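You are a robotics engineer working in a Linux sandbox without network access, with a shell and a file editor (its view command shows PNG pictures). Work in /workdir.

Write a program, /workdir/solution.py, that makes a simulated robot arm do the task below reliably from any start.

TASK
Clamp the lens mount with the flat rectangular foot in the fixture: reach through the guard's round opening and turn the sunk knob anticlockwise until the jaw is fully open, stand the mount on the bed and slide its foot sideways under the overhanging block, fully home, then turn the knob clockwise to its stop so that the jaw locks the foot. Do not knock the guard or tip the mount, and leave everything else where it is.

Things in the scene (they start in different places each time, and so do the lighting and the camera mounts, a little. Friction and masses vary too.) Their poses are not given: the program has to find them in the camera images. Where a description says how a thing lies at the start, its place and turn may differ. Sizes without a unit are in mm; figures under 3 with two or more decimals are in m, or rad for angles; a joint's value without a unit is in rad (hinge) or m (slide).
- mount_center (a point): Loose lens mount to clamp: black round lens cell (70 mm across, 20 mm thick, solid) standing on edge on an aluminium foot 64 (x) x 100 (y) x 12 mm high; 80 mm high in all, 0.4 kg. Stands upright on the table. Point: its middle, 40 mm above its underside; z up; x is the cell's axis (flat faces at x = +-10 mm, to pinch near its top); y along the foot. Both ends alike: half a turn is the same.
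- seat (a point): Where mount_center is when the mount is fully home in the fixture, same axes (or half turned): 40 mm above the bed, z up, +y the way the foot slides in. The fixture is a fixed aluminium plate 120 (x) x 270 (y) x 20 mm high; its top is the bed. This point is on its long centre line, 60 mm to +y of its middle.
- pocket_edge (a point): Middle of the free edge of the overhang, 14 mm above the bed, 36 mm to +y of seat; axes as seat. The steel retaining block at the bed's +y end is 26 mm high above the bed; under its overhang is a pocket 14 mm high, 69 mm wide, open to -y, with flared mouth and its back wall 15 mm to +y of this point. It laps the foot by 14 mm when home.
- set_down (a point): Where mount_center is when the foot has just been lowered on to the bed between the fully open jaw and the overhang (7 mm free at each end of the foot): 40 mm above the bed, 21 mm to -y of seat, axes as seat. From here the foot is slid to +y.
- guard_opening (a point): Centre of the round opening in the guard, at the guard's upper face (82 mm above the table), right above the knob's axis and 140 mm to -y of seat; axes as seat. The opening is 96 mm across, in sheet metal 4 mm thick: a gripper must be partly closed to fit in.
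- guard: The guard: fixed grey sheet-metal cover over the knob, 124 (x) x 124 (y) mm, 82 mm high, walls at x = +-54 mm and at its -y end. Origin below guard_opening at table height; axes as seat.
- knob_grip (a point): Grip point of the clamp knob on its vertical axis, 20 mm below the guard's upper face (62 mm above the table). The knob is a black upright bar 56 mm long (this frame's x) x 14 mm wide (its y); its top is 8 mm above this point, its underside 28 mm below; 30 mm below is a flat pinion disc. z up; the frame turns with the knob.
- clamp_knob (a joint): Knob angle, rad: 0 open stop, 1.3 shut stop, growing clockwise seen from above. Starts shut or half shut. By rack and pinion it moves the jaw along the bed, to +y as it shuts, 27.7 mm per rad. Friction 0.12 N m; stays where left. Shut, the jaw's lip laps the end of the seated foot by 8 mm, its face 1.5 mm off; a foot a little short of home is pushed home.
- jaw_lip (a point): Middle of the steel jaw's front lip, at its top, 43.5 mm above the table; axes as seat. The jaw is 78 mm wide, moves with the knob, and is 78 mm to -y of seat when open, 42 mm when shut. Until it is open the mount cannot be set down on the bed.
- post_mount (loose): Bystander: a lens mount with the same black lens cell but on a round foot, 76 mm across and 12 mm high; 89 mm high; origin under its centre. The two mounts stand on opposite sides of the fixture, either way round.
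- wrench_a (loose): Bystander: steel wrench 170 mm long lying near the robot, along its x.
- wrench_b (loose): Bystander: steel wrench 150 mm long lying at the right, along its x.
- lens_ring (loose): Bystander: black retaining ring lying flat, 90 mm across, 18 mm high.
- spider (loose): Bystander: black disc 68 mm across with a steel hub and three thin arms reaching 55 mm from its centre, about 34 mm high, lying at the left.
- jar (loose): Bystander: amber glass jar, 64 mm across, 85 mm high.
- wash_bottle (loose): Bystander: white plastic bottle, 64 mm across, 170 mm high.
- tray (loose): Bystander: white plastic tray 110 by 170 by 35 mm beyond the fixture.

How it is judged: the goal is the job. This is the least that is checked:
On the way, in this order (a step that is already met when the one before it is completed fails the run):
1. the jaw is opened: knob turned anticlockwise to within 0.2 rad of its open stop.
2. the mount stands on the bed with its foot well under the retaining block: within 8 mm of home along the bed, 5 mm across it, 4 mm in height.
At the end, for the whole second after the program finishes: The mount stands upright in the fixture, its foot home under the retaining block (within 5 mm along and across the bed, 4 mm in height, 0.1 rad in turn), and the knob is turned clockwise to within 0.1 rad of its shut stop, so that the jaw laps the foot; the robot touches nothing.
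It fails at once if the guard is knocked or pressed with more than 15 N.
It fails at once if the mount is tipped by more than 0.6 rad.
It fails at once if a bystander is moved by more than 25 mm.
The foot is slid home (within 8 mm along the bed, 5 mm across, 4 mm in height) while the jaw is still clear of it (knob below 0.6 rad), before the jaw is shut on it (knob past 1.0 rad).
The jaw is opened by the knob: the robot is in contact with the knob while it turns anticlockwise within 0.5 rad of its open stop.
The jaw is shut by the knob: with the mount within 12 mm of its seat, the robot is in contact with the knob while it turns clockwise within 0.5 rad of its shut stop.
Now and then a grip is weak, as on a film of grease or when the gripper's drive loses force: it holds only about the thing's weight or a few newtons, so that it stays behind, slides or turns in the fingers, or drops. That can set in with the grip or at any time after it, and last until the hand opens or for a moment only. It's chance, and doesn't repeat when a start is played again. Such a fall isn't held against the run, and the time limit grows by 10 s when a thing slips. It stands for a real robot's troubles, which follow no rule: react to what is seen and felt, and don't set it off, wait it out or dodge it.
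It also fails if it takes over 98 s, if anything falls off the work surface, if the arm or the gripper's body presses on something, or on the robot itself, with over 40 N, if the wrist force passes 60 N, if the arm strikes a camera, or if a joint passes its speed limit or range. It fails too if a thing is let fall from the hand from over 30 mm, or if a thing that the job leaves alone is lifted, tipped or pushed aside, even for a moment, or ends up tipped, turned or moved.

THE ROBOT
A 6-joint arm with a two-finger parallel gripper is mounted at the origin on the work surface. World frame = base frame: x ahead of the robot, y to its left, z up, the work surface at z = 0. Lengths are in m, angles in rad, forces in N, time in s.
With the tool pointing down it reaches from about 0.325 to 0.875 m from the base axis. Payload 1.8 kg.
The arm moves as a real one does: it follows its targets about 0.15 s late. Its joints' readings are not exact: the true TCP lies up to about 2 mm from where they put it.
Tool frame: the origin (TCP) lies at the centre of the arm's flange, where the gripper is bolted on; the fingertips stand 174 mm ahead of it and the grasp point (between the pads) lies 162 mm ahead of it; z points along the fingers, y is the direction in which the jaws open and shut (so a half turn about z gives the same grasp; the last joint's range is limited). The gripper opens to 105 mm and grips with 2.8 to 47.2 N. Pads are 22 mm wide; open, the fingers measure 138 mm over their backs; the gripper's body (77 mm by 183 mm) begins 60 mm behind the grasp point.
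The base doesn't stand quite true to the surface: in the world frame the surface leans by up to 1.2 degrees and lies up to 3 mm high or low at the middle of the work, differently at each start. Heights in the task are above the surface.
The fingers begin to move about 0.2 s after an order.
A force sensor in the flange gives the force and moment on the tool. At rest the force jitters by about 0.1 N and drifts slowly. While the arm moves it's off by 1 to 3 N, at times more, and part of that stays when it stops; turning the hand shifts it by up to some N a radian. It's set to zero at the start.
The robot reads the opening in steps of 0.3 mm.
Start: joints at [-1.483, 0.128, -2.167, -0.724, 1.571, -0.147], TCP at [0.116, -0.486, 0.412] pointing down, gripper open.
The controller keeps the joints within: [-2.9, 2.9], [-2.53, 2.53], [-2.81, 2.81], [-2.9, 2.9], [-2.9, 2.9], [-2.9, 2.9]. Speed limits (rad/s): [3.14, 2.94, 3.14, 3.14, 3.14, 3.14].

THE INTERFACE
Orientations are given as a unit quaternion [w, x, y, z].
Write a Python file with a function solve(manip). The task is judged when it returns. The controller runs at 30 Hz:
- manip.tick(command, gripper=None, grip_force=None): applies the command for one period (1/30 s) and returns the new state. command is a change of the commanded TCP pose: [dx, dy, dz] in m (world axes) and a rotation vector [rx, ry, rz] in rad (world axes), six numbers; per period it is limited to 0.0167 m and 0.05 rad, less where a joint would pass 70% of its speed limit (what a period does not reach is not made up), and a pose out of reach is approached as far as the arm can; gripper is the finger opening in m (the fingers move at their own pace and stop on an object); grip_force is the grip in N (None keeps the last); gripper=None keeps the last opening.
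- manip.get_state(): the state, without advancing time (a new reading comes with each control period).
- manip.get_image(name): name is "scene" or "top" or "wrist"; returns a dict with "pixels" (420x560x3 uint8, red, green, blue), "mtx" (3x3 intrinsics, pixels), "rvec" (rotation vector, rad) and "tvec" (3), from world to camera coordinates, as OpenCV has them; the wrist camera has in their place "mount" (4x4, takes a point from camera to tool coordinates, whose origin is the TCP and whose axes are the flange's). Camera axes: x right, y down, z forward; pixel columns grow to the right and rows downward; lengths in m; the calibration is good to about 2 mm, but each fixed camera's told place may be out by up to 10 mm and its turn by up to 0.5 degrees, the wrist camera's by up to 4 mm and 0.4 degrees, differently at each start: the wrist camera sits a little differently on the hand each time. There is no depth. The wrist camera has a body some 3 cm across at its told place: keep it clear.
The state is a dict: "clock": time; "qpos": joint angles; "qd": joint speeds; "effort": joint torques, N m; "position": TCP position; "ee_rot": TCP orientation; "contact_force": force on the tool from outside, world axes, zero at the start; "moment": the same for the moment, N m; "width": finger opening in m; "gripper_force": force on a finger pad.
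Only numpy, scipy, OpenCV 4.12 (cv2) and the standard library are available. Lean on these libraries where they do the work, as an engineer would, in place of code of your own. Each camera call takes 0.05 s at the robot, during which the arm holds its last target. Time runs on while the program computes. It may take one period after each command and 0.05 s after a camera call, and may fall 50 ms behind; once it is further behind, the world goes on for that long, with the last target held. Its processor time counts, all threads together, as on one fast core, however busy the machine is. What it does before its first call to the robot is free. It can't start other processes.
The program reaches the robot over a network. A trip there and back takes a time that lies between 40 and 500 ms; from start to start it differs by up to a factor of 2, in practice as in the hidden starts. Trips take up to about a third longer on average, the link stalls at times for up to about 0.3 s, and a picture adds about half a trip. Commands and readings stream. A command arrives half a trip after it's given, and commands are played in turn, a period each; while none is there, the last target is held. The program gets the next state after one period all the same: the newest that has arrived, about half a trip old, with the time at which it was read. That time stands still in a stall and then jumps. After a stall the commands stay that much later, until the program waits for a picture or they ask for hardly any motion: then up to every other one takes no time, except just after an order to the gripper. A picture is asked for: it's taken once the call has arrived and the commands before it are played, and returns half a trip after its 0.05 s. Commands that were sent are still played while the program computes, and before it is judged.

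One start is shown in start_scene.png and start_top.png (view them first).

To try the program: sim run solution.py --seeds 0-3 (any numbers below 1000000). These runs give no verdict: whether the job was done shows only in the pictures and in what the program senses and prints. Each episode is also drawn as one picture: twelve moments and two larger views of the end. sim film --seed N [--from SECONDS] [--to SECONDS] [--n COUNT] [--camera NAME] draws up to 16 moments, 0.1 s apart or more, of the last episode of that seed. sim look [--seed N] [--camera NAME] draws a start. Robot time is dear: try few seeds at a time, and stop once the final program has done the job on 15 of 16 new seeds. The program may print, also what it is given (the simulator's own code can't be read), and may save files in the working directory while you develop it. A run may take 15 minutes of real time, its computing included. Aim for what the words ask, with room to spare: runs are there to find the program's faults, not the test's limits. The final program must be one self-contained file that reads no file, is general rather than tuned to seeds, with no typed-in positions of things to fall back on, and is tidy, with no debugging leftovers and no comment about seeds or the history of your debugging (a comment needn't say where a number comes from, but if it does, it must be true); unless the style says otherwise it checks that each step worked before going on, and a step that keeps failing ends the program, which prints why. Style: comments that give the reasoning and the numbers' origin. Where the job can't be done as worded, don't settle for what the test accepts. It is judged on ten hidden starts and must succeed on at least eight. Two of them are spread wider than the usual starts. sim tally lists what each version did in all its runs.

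View /workdir/start_scene.png

View /workdir/start_top.png

```bash
cd /workdir; ls -la; sim --help; sim run --help; sim film --help; sim look --help; nproc; python3 -c "import cv2, scipy, numpy; print(cv2.__version__, scipy.__version__, numpy.__version__)"
```

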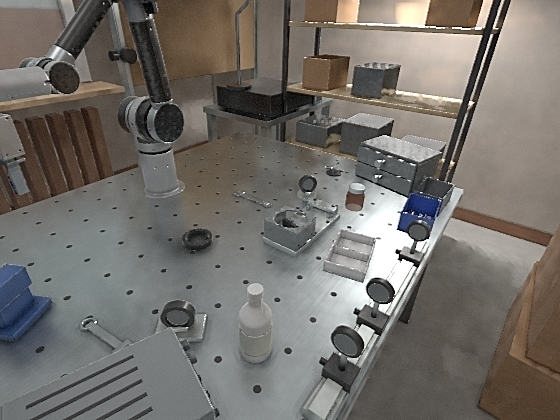

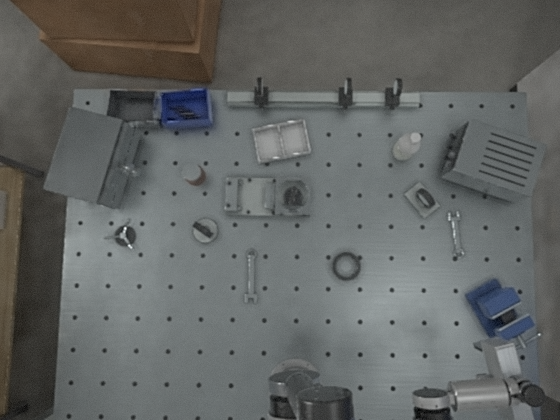

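```text
total 692
drwxr-xr-x  3 agent agent   4096 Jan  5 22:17 .
drwxr-xr-x 23 root  root    4096 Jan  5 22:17 ..
drwxr-xr-x  2 agent agent   4096 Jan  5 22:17 pics
-rw-r--r--  1 agent agent 375049 Jan  1  1970 start_scene.png
-rw-r--r--  1 agent agent 318725 Jan  1  1970 start_top.png
usage: sim [-h] {run,look,film,tally} ...

positional arguments:
  {run,look,film,tally}

options:
  -h, --help            show this help message and exit
usage: sim run [-h] [--seeds SEEDS] [--film] program

positional arguments:
  program

options:
  -h, --help     show this help message and exit
  --seeds SEEDS
  --film
usage: sim film [-h] [--seed SEED] [--from START] [--to STOP] [--n N]
                [--camera CAMERA]

options:
  -h, --help       show this help message and exit
  --seed SEED
  --from START
  --to STOP
  --n N
  --camera CAMERA
usage: sim look [-h] [--seed SEED] [--camera CAMERA]

options:
  -h, --help       show this help message and exit
  --seed SEED
  --camera CAMERA
4
4.12.0 1.16.1 2.3.5
```

```bash
cd /workdir; for s in 1 2 3 4 5 6; do sim look --seed $s --camera top; done; sim look --seed 1 --camera wrist; sim look --seed 1; ls pics; sim tally
```

```text
picture: /workdir/pics/look_1.png
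picture: /workdir/pics/look_2.png
picture: /workdir/pics/look_3.png
picture: /workdir/pics/look_4.png
picture: /workdir/pics/look_5.png
picture: /workdir/pics/look_6.png
picture: /workdir/pics/look_7.png
picture: /workdir/pics/look_8.png
look_1.png
look_2.png
look_3.png
look_4.png
look_5.png
look_6.png
look_7.png
look_8.png
no runs yet
```

```bash
cd /workdir; python3 -c "
import cv2,numpy as np
I=[cv2.imread(f'pics/look_{i}.png') for i in range(1,9)]
print([i.shape for i in I])
I.append(I[0]*0)
cv2.imwrite('m.png',np.vstack([np.hstack(I[k:k+3]) for k in (0,3,6)]))"
```

View /workdir/m.png

```text
[(420, 560, 3), (420, 560, 3), (420, 560, 3), (420, 560, 3), (420, 560, 3), (420, 560, 3), (420, 560, 3), (420, 560, 3)]
```

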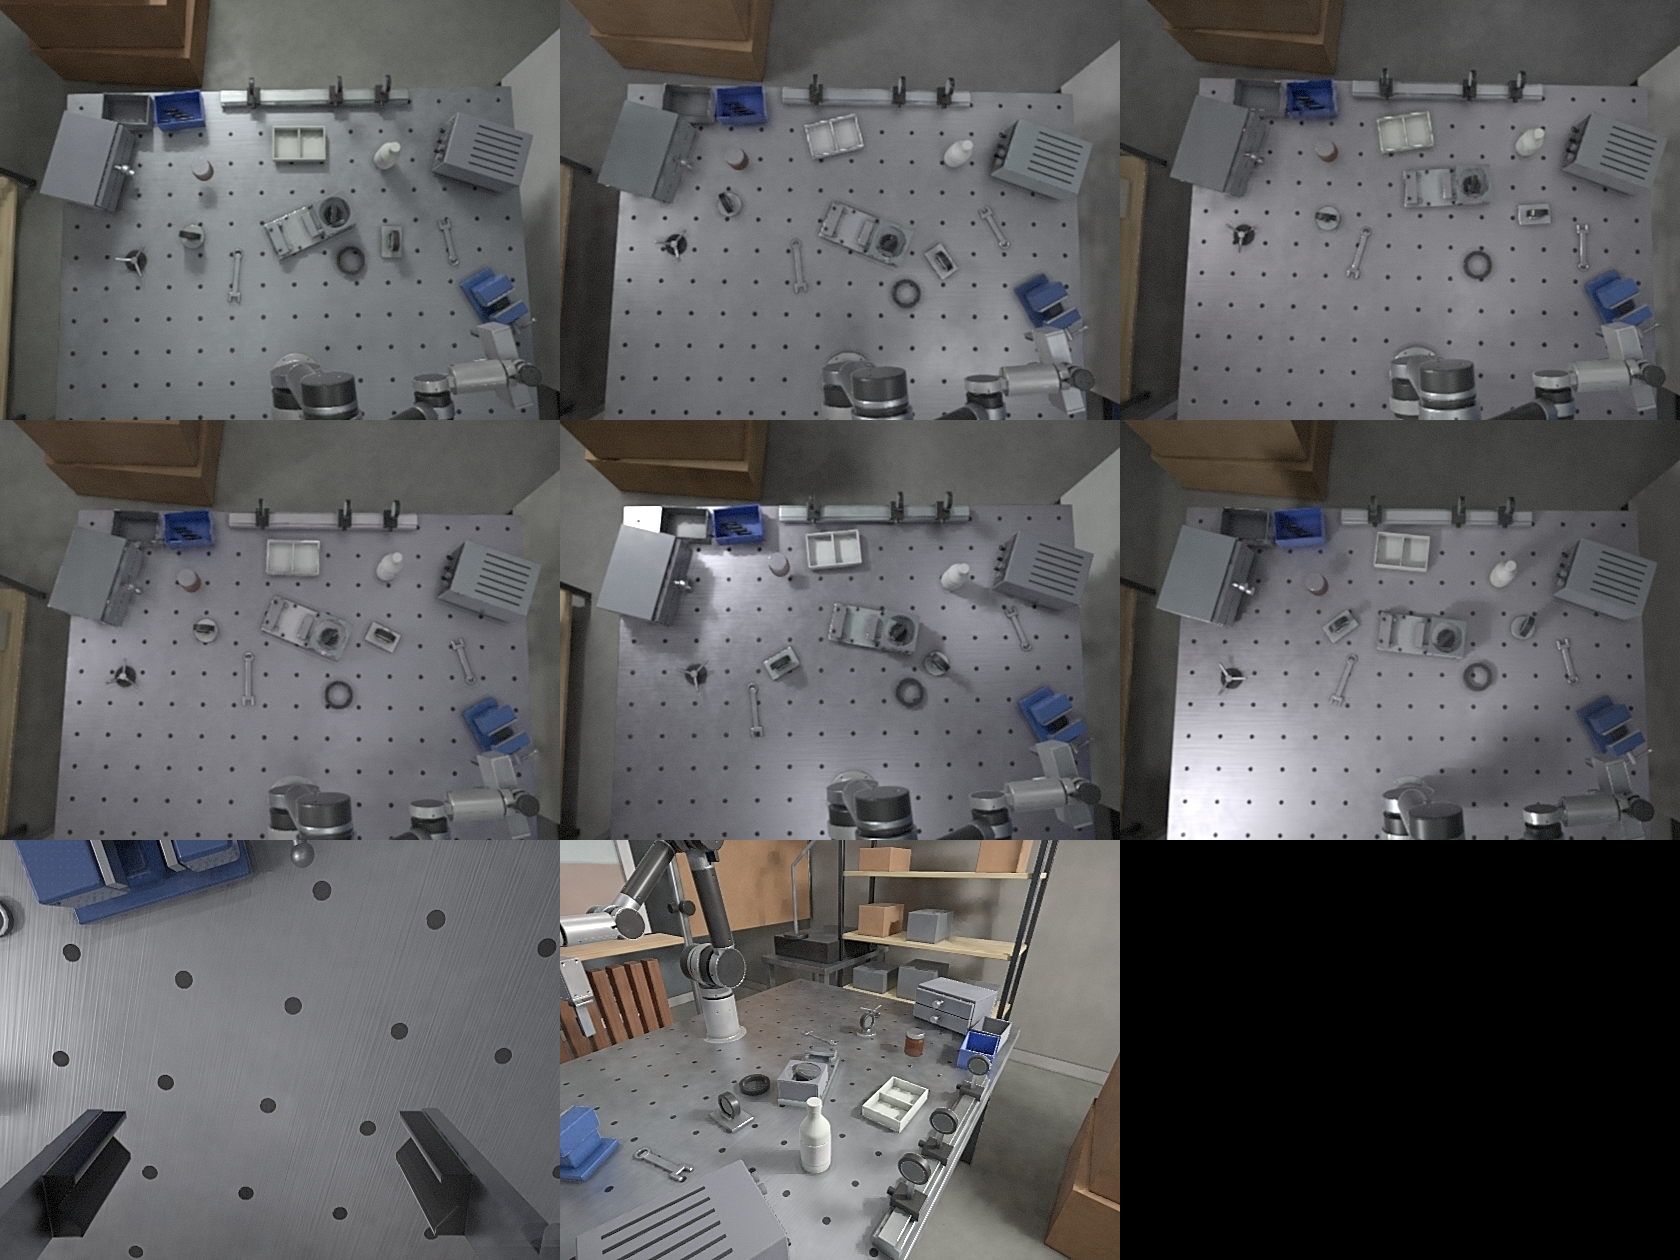

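```bash
cd /workdir; mkdir -p data; cat > probe0.py <<'E'
import numpy as np, pickle, time
def solve(m):
    np.set_printoptions(precision=4,suppress=True)
    s=m.get_state(); print(s)
    d={'s':s}
    for n in ('top','scene','wrist'):
        d[n]=m.get_image(n); print(n,{k:v for k,v in d[n].items() if k!='pixels'}, m.get_state()['clock'])
    pickle.dump(d,open('/workdir/data/p0_%d.pkl'%(time.time_ns()%10**9),'wb'))
E
sim run probe0.py --seeds 1; ls data
```

```text
seed 1: ran (2.34 s)
  peaks (forces smoothed over 0.04 s; joint_speed as a share of its limit): {'wrist_N': 0.01, 'joint_speed': 0.0}
  printed:
    {'clock': 0.0, 'qpos': array([-1.4827,  0.1288, -2.1679, -0.7237,  1.5708, -0.1467]), 'qd': array([-0.0007,  0.0002, -0.0012, -0.0012,  0.0021,  0.0013]), 'effort': array([  0.2997, -16.6871,  12.6825,  -3.3021,   0.0285,   0.016 ]), 'position': array([ 0.1163, -0.4861,  0.4116]), 'ee_rot': array([-0.0008,  0.7851, -0.6194, -0.0007]), 'contact_force': array([0., 0., 0.]), 'moment': array([0.0052, 0.0035, 0.002 ]), 'gripper_force': 0.0, 'width': 0.105375}
    top {'mtx': array([[468.4918,   0.    , 282.1969],
           [  0.    , 468.4918, 213.6721],
           [  0.    ,   0.    ,   1.    ]]), 'rvec': array([ 2.1428, -2.1867,  0.1106]), 'tvec': array([0.0591, 0.5159, 1.4674])} 0.2417
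    scene {'mtx': array([[328.2171,   0.    , 275.7218],
           [  0.    , 328.2171, 208.6475],
           [  0.    ,   0.    ,   1.    ]]), 'rvec': array([ 1.9862,  0.6264, -0.3826]), 'tvec': array([-0.4431, -0.0591,  1.3014])} 0.5833
    wrist {'mtx': array([[430.0194,   0.    , 276.3934],
           [  0.    , 430.0194, 211.1904],
           [  0.    ,   0.    ,   1.    ]]), 'mount': array([[-0.0003, -0.9597, -0.2811,  0.0775],
           [ 1.    , -0.0003, -0.    ,  0.0046],
           [-0.0001, -0.2811,  0.9597,  0.0212],
           [ 0.    ,  0.    ,  0.    ,  1.    ]])} 0.95
1 run
p0_503307456.pkl
```

```bash
cd /workdir; cat > probe1.py <<'E'
import numpy as np, pickle, time, cv2
from scipy.spatial.transform import Rotation as Rot
def down(yaw): return Rot.from_euler('z',yaw)*Rot.from_euler('x',np.pi)
def solve(m):
    np.set_printoptions(precision=4,suppress=True)
    s=m.get_state(); P=s['position'].copy(); R=Rot.from_quat(s['ee_rot'],scalar_first=True)
    top=m.get_image('top'); out=[('top',top,s),('scene',m.get_image('scene'),s)]
    log=[]
    def bp(u,v,z):
        Rc=cv2.Rodrigues(top['rvec'])[0]; c=-Rc.T@top['tvec']; d=Rc.T@np.linalg.solve(top['mtx'],[u,v,1]); return c+d*(z-c[2])/d[2]
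    def move(p,yaw,g=None):
        nonlocal P,R
        p=np.array(p); dr=(down(yaw)*R.inv()).as_rotvec(); dp=p-P
        n=int(max(np.linalg.norm(dp)/0.012,np.linalg.norm(dr)/0.045)*1.6)+8
        u=(1-np.cos(np.linspace(0,np.pi,n+1)))/2
        for k,a in enumerate(np.diff(u)):
            s=m.tick(np.r_[dp*a,dr*a],g); log.append((P+dp*u[k+1],s))
        P=p;R=down(yaw)
        for k in range(12): s=m.tick(np.zeros(6)); log.append((P,s))
    def shot(n):
        im=m.get_image('wrist'); s=m.get_state(); out.append((n,im,s))
        print(n,s['clock'],s['position']-P,(Rot.from_quat(s['ee_rot'],scalar_first=True)*R.inv()).as_rotvec(),s['qpos'],s['contact_force'],s['moment'])
    g=bp(336,212,.082); b=bp(273,240,.046); mo=bp(392,241,.03); po=bp(192,237,.03); print(g,b,mo,po)
    def look(n,c,z,yaw):
        off=0.0775-(z-0.021-0.04)*0.293+0.02
        move([c[0]-off*np.cos(yaw),c[1]-off*np.sin(yaw),z],yaw); shot(n)
    look('m0',mo,.42,-1.0); look('m1',mo,.32,0.)
    c=(g+b)/2
    look('f0',c,.42,0.4); look('f1',c,.34,0.4); look('f2',c,.36,0.4+1.57); look('f3',g,.30,0.4); look('f4',c,.36,0.4-1.57); look('f5',b*.7+g*.3,.29,0.4)
    out.append(('scene',m.get_image('scene'),s))
    look('p0',po,.36,0.4)
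    pickle.dump((out,log),open('/workdir/data/p1.pkl','wb'))
E
sim run probe1.py --seeds 1; python3 -c "
import cv2,numpy as np,pickle
o,l=pickle.load(open('data/p1.pkl','rb'))
I=[x[1]['pixels'][:,:,::-1] for x in o if x[0] not in('top','scene')]
cv2.imwrite('m.png',np.vstack([np.hstack(I[k:k+3]) for k in (0,3,6)]))"
```

View /workdir/m.png

```text
seed 1: ran (24.84 s)
  peaks (forces smoothed over 0.04 s; joint_speed as a share of its limit): {'wrist_N': 1.25, 'joint_speed': 0.42}
  printed:
    [ 0.513 -0.117  0.082] [0.4327 0.079  0.046 ] [ 0.4227 -0.2968  0.03  ] [0.4482 0.3362 0.03  ]
    m0 3.25 [-0.0002 -0.0003  0.001 ] [-0.0022 -0.0011 -0.0005] [-0.7584  0.1668 -2.086  -0.6844  1.57    0.242 ] [ 1.469   1.9575 -0.0861] [ 0.0114 -0.0053  0.0289]
    m1 5.4083 [ 0.0004 -0.0002  0.001 ] [-0.0008 -0.0015  0.0004] [-0.7837  0.3582 -2.2896 -1.0787  1.5713 -0.7842] [2.3258 8.0194 0.1899] [ 0.049  -0.0285  0.1467]
    f0 7.8167 [-0.0003 -0.0004  0.0012] [ 0.0007 -0.0027 -0.0005] [-0.1871  0.0634 -2.2079 -0.7031  1.572  -0.5867] [0.2855 9.8819 0.2557] [ 0.0604 -0.0055  0.1677]
    f1 9.1667 [0.0003 0.0004 0.0027] [-0.     -0.0056  0.0008] [-0.2137  0.2233 -2.3885 -1.0464  1.572  -0.6145] [0.546  9.9831 0.3621] [ 0.067  -0.0069  0.1607]
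    f2 12.0417 [-0.0002 -0.0011  0.0006] [ 0.0022  0.0009 -0.002 ] [-0.2152  0.202  -2.3101 -0.94    1.5727 -2.1832] [-8.3908  9.5047 -0.359 ] [0.0586 0.0556 0.1267]
    f3 14.9083 [ 0.    -0.     0.001] [ 0.0012 -0.0022  0.0004] [-0.4018  0.4258 -2.2909 -1.1475  1.5727 -0.8022] [ 0.5731 10.5017  0.3288] [ 0.0673 -0.0168  0.1743]
    f4 17.7167 [ 0.0005 -0.0006  0.0012] [-0.0022 -0.0021 -0.0008] [-0.1785  0.186  -2.3333 -0.951   1.5691  0.9923] [ 1.2657  0.8855 -0.1416] [ 0.012  -0.0028  0.0209]
    f5 20.5917 [-0.     -0.0002  0.0011] [ 0.     -0.002  -0.0001] [-0.1523  0.3667 -2.5309 -1.3287  1.5711 -0.5522] [0.7882 9.731  0.3779] [ 0.0661 -0.0142  0.1664]
    p0 23.45 [-0.     -0.0003  0.001 ] [ 0.0011 -0.0019 -0.0002] [ 0.5142  0.3463 -2.0902 -0.8679  1.5708  0.1144] [ 0.4926 10.1276  0.2684] [ 0.0592 -0.0141  0.1634]
seed 1 drawn, picture: /workdir/pics/film_2_1.png
1 run
```

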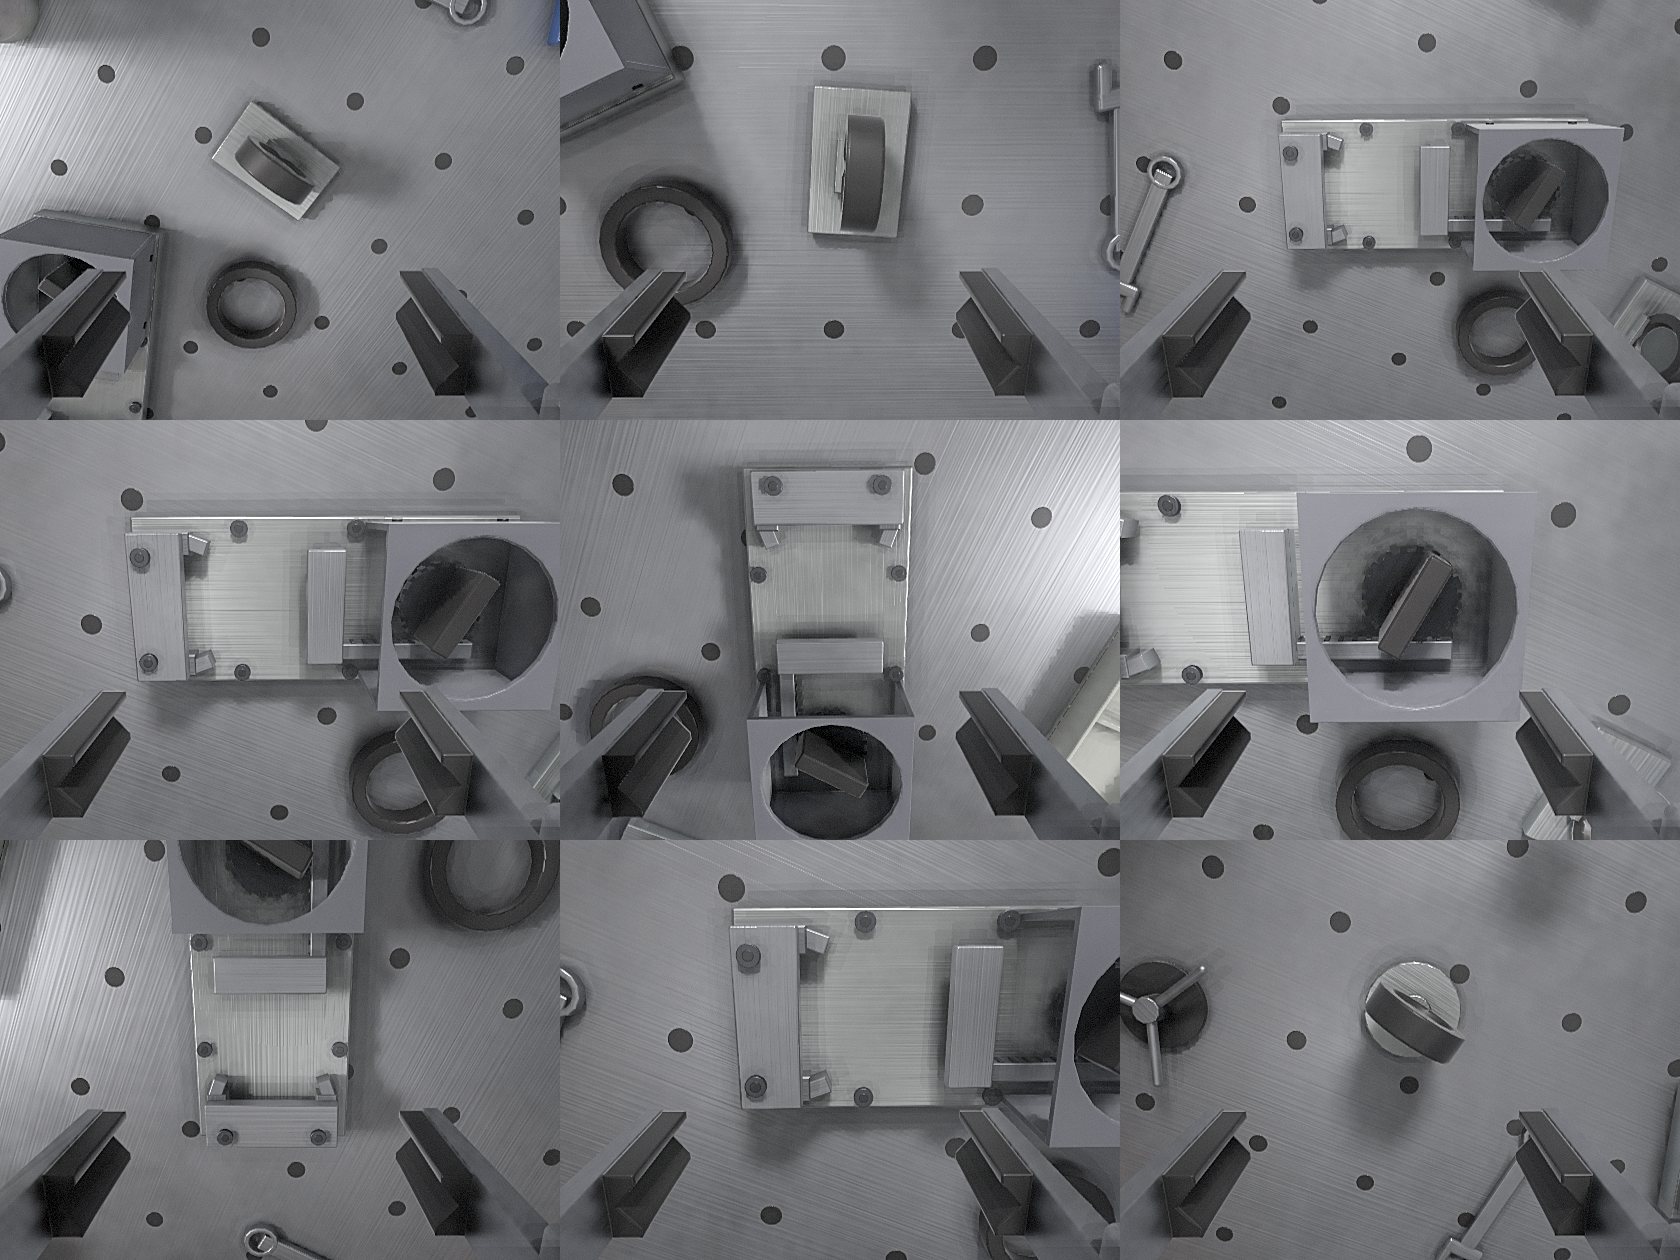

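```bash
cd /workdir; python3 -c "
import cv2,numpy as np,pickle
o,l=pickle.load(open('data/p1.pkl','rb'))
D={x[0]:x[1]['pixels'][:,:,::-1] for x in o}
z=lambda a,k:cv2.resize(a,None,fx=k,fy=k,interpolation=cv2.INTER_CUBIC)
cv2.imwrite('m.png',np.vstack([np.hstack([z(D['f3'][50:320,130:430],3),z(D['f2'][30:300,120:420],3)]),np.hstack([z(D['m1'][70:250,200:400],4.5),z(D['m0'][95:230,200:350],6)])]))
cv2.imwrite('m2.png',z(D['top'][110:310,100:480],4))
e=np.array([np.r_[s['clock'],(s['position']-p)*1000,s['contact_force']] for p,s in l]); np.set_printoptions(precision=2,suppress=True,linewidth=150); print(e[60:230:3])
"
```

View /workdir/m.png

View /workdir/m2.png

```text
[[   2.63  -10.65   -3.31    2.03    1.68    1.88    0.54]
 [   2.73   -3.74   -0.56    1.44    1.24    1.68    0.23]
 [   2.83   -1.08    0.18    0.85    1.44    1.95   -0.13]
 [   3.3    -0.05   -0.37    1.51    0.86    1.48    0.15]
 [   3.41    0.69   -0.58    4.23    1.28    1.7     0.21]
 [   3.5     1.99   -0.92    9.21    1.16    2.04    0.03]
 [   3.6     3.85   -1.42   15.97    1.28    1.84   -0.41]
 [   3.72    6.51   -2.38   23.55    1.62    1.84    0.12]
 [   3.8     8.99   -2.96   31.42    2.41    2.05    0.57]
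 [   3.91   10.65   -2.61   35.77    0.99    2.49    0.4 ]
 [   4.     12.31   -2.22   39.92    1.86    3.17   -0.23]
 [   4.1    13.66   -1.59   42.46    2.02    3.48    0.24]
 [   4.2    14.51   -0.62   42.59    2.38    3.41    0.56]
 [   4.31   14.55    0.45   39.45    4.      4.56    0.01]
 [   4.42   13.47    0.68   34.51    3.18    5.05    0.91]
 [   4.51   12.37    0.85   29.83    2.75    6.64    0.71]
 [   4.61   10.7     1.18   22.96    3.29    6.52    0.88]
 [   4.68    9.27    1.48   17.15    3.02    6.61   -0.16]
 [   4.8     7.33    1.91    9.26    2.51    7.73    0.66]
 [   4.9     6.22    2.16    4.76    2.04    7.85    0.4 ]
 [   5.01    4.86    2.06    2.4     1.99    8.      0.31]
 [   5.44    0.25   -0.49    0.89    2.57    8.17    0.55]
 [   5.53   -1.12   -4.85   -0.7     2.58    8.17    0.66]
 [   5.66   -3.83  -14.17   -4.06    2.16    8.23    0.55]
 [   5.75   -7.85  -28.04   -9.19    2.52    8.5     0.33]
 [   5.8   -13.14  -45.97  -15.95    2.52    7.96    0.46]
 [   5.93  -18.52  -62.79  -22.75    1.84    7.05   -0.46]
 [   6.05  -20.89  -72.57  -25.69    2.38    6.79    0.5 ]
 [   6.14  -23.7   -83.87  -28.44    2.19    8.71    0.21]
 [   6.26  -25.36  -90.84  -30.46    1.85    8.46    0.62]
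 [   6.33  -28.85 -103.66  -35.35    0.98    7.61   -1.25]
 [   6.44  -28.08 -101.33  -34.36    2.31    8.63   -0.24]
 [   6.54  -27.91  -98.47  -33.85    1.36    9.31    0.07]
 [   6.65  -27.61  -89.03  -33.74    0.96    7.97   -0.52]
 [   6.75  -25.44  -79.45  -30.96    1.79    9.05    0.38]
 [   6.84  -22.51  -69.12  -27.05    0.9    10.23   -1.9 ]
 [   6.95  -17.85  -52.2   -21.03   -0.65   10.04    0.33]
 [   7.03  -14.01  -38.27  -16.15    1.16    9.86   -0.08]
 [   7.13   -9.49  -21.87  -10.44    0.21   11.04    0.92]
 [   7.25   -5.1    -8.38   -5.03    0.38    9.89   -0.31]
 [   7.35   -2.25   -2.25   -1.59   -0.1     9.65    0.25]
 [   7.45   -1.1    -0.4    -0.12    0.58    9.89    0.09]
 [   7.89    1.08    0.16    6.06    0.46    9.79   -0.15]
 [   8.02    4.71    1.67   19.44    0.4     9.87    0.18]
 [   8.12    9.73    3.79   38.03    0.27    9.8     0.16]
 [   8.22   14.97    6.     57.66    0.4    10.11    1.11]
 [   8.32   16.88    8.2    65.41    0.08    9.74    1.16]
 [   8.41   15.38    9.62   57.92    1.41    9.96    0.95]
 [   8.5    12.24    8.85   43.22    0.96   10.25    0.1 ]
 [   8.59    8.65    7.26   28.9     0.34   10.82   -0.02]
 [   8.7     4.91    5.5    12.84    0.5     9.99   -0.82]
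 [   8.78    3.36    4.67    5.64    0.86   10.36   -0.61]
 [   9.24    0.18    0.13    2.08    0.8    10.44    0.35]
 [   9.34   -0.13   -0.05    1.04    0.49   10.21    0.23]
 [   9.44   -0.6    -0.07    0.25    0.5    10.34    0.27]
 [   9.53   -1.25    0.01   -0.48    0.53   10.29    0.21]
 [   9.65   -2.05    0.14   -1.35    0.85   10.14    0.38]]
```

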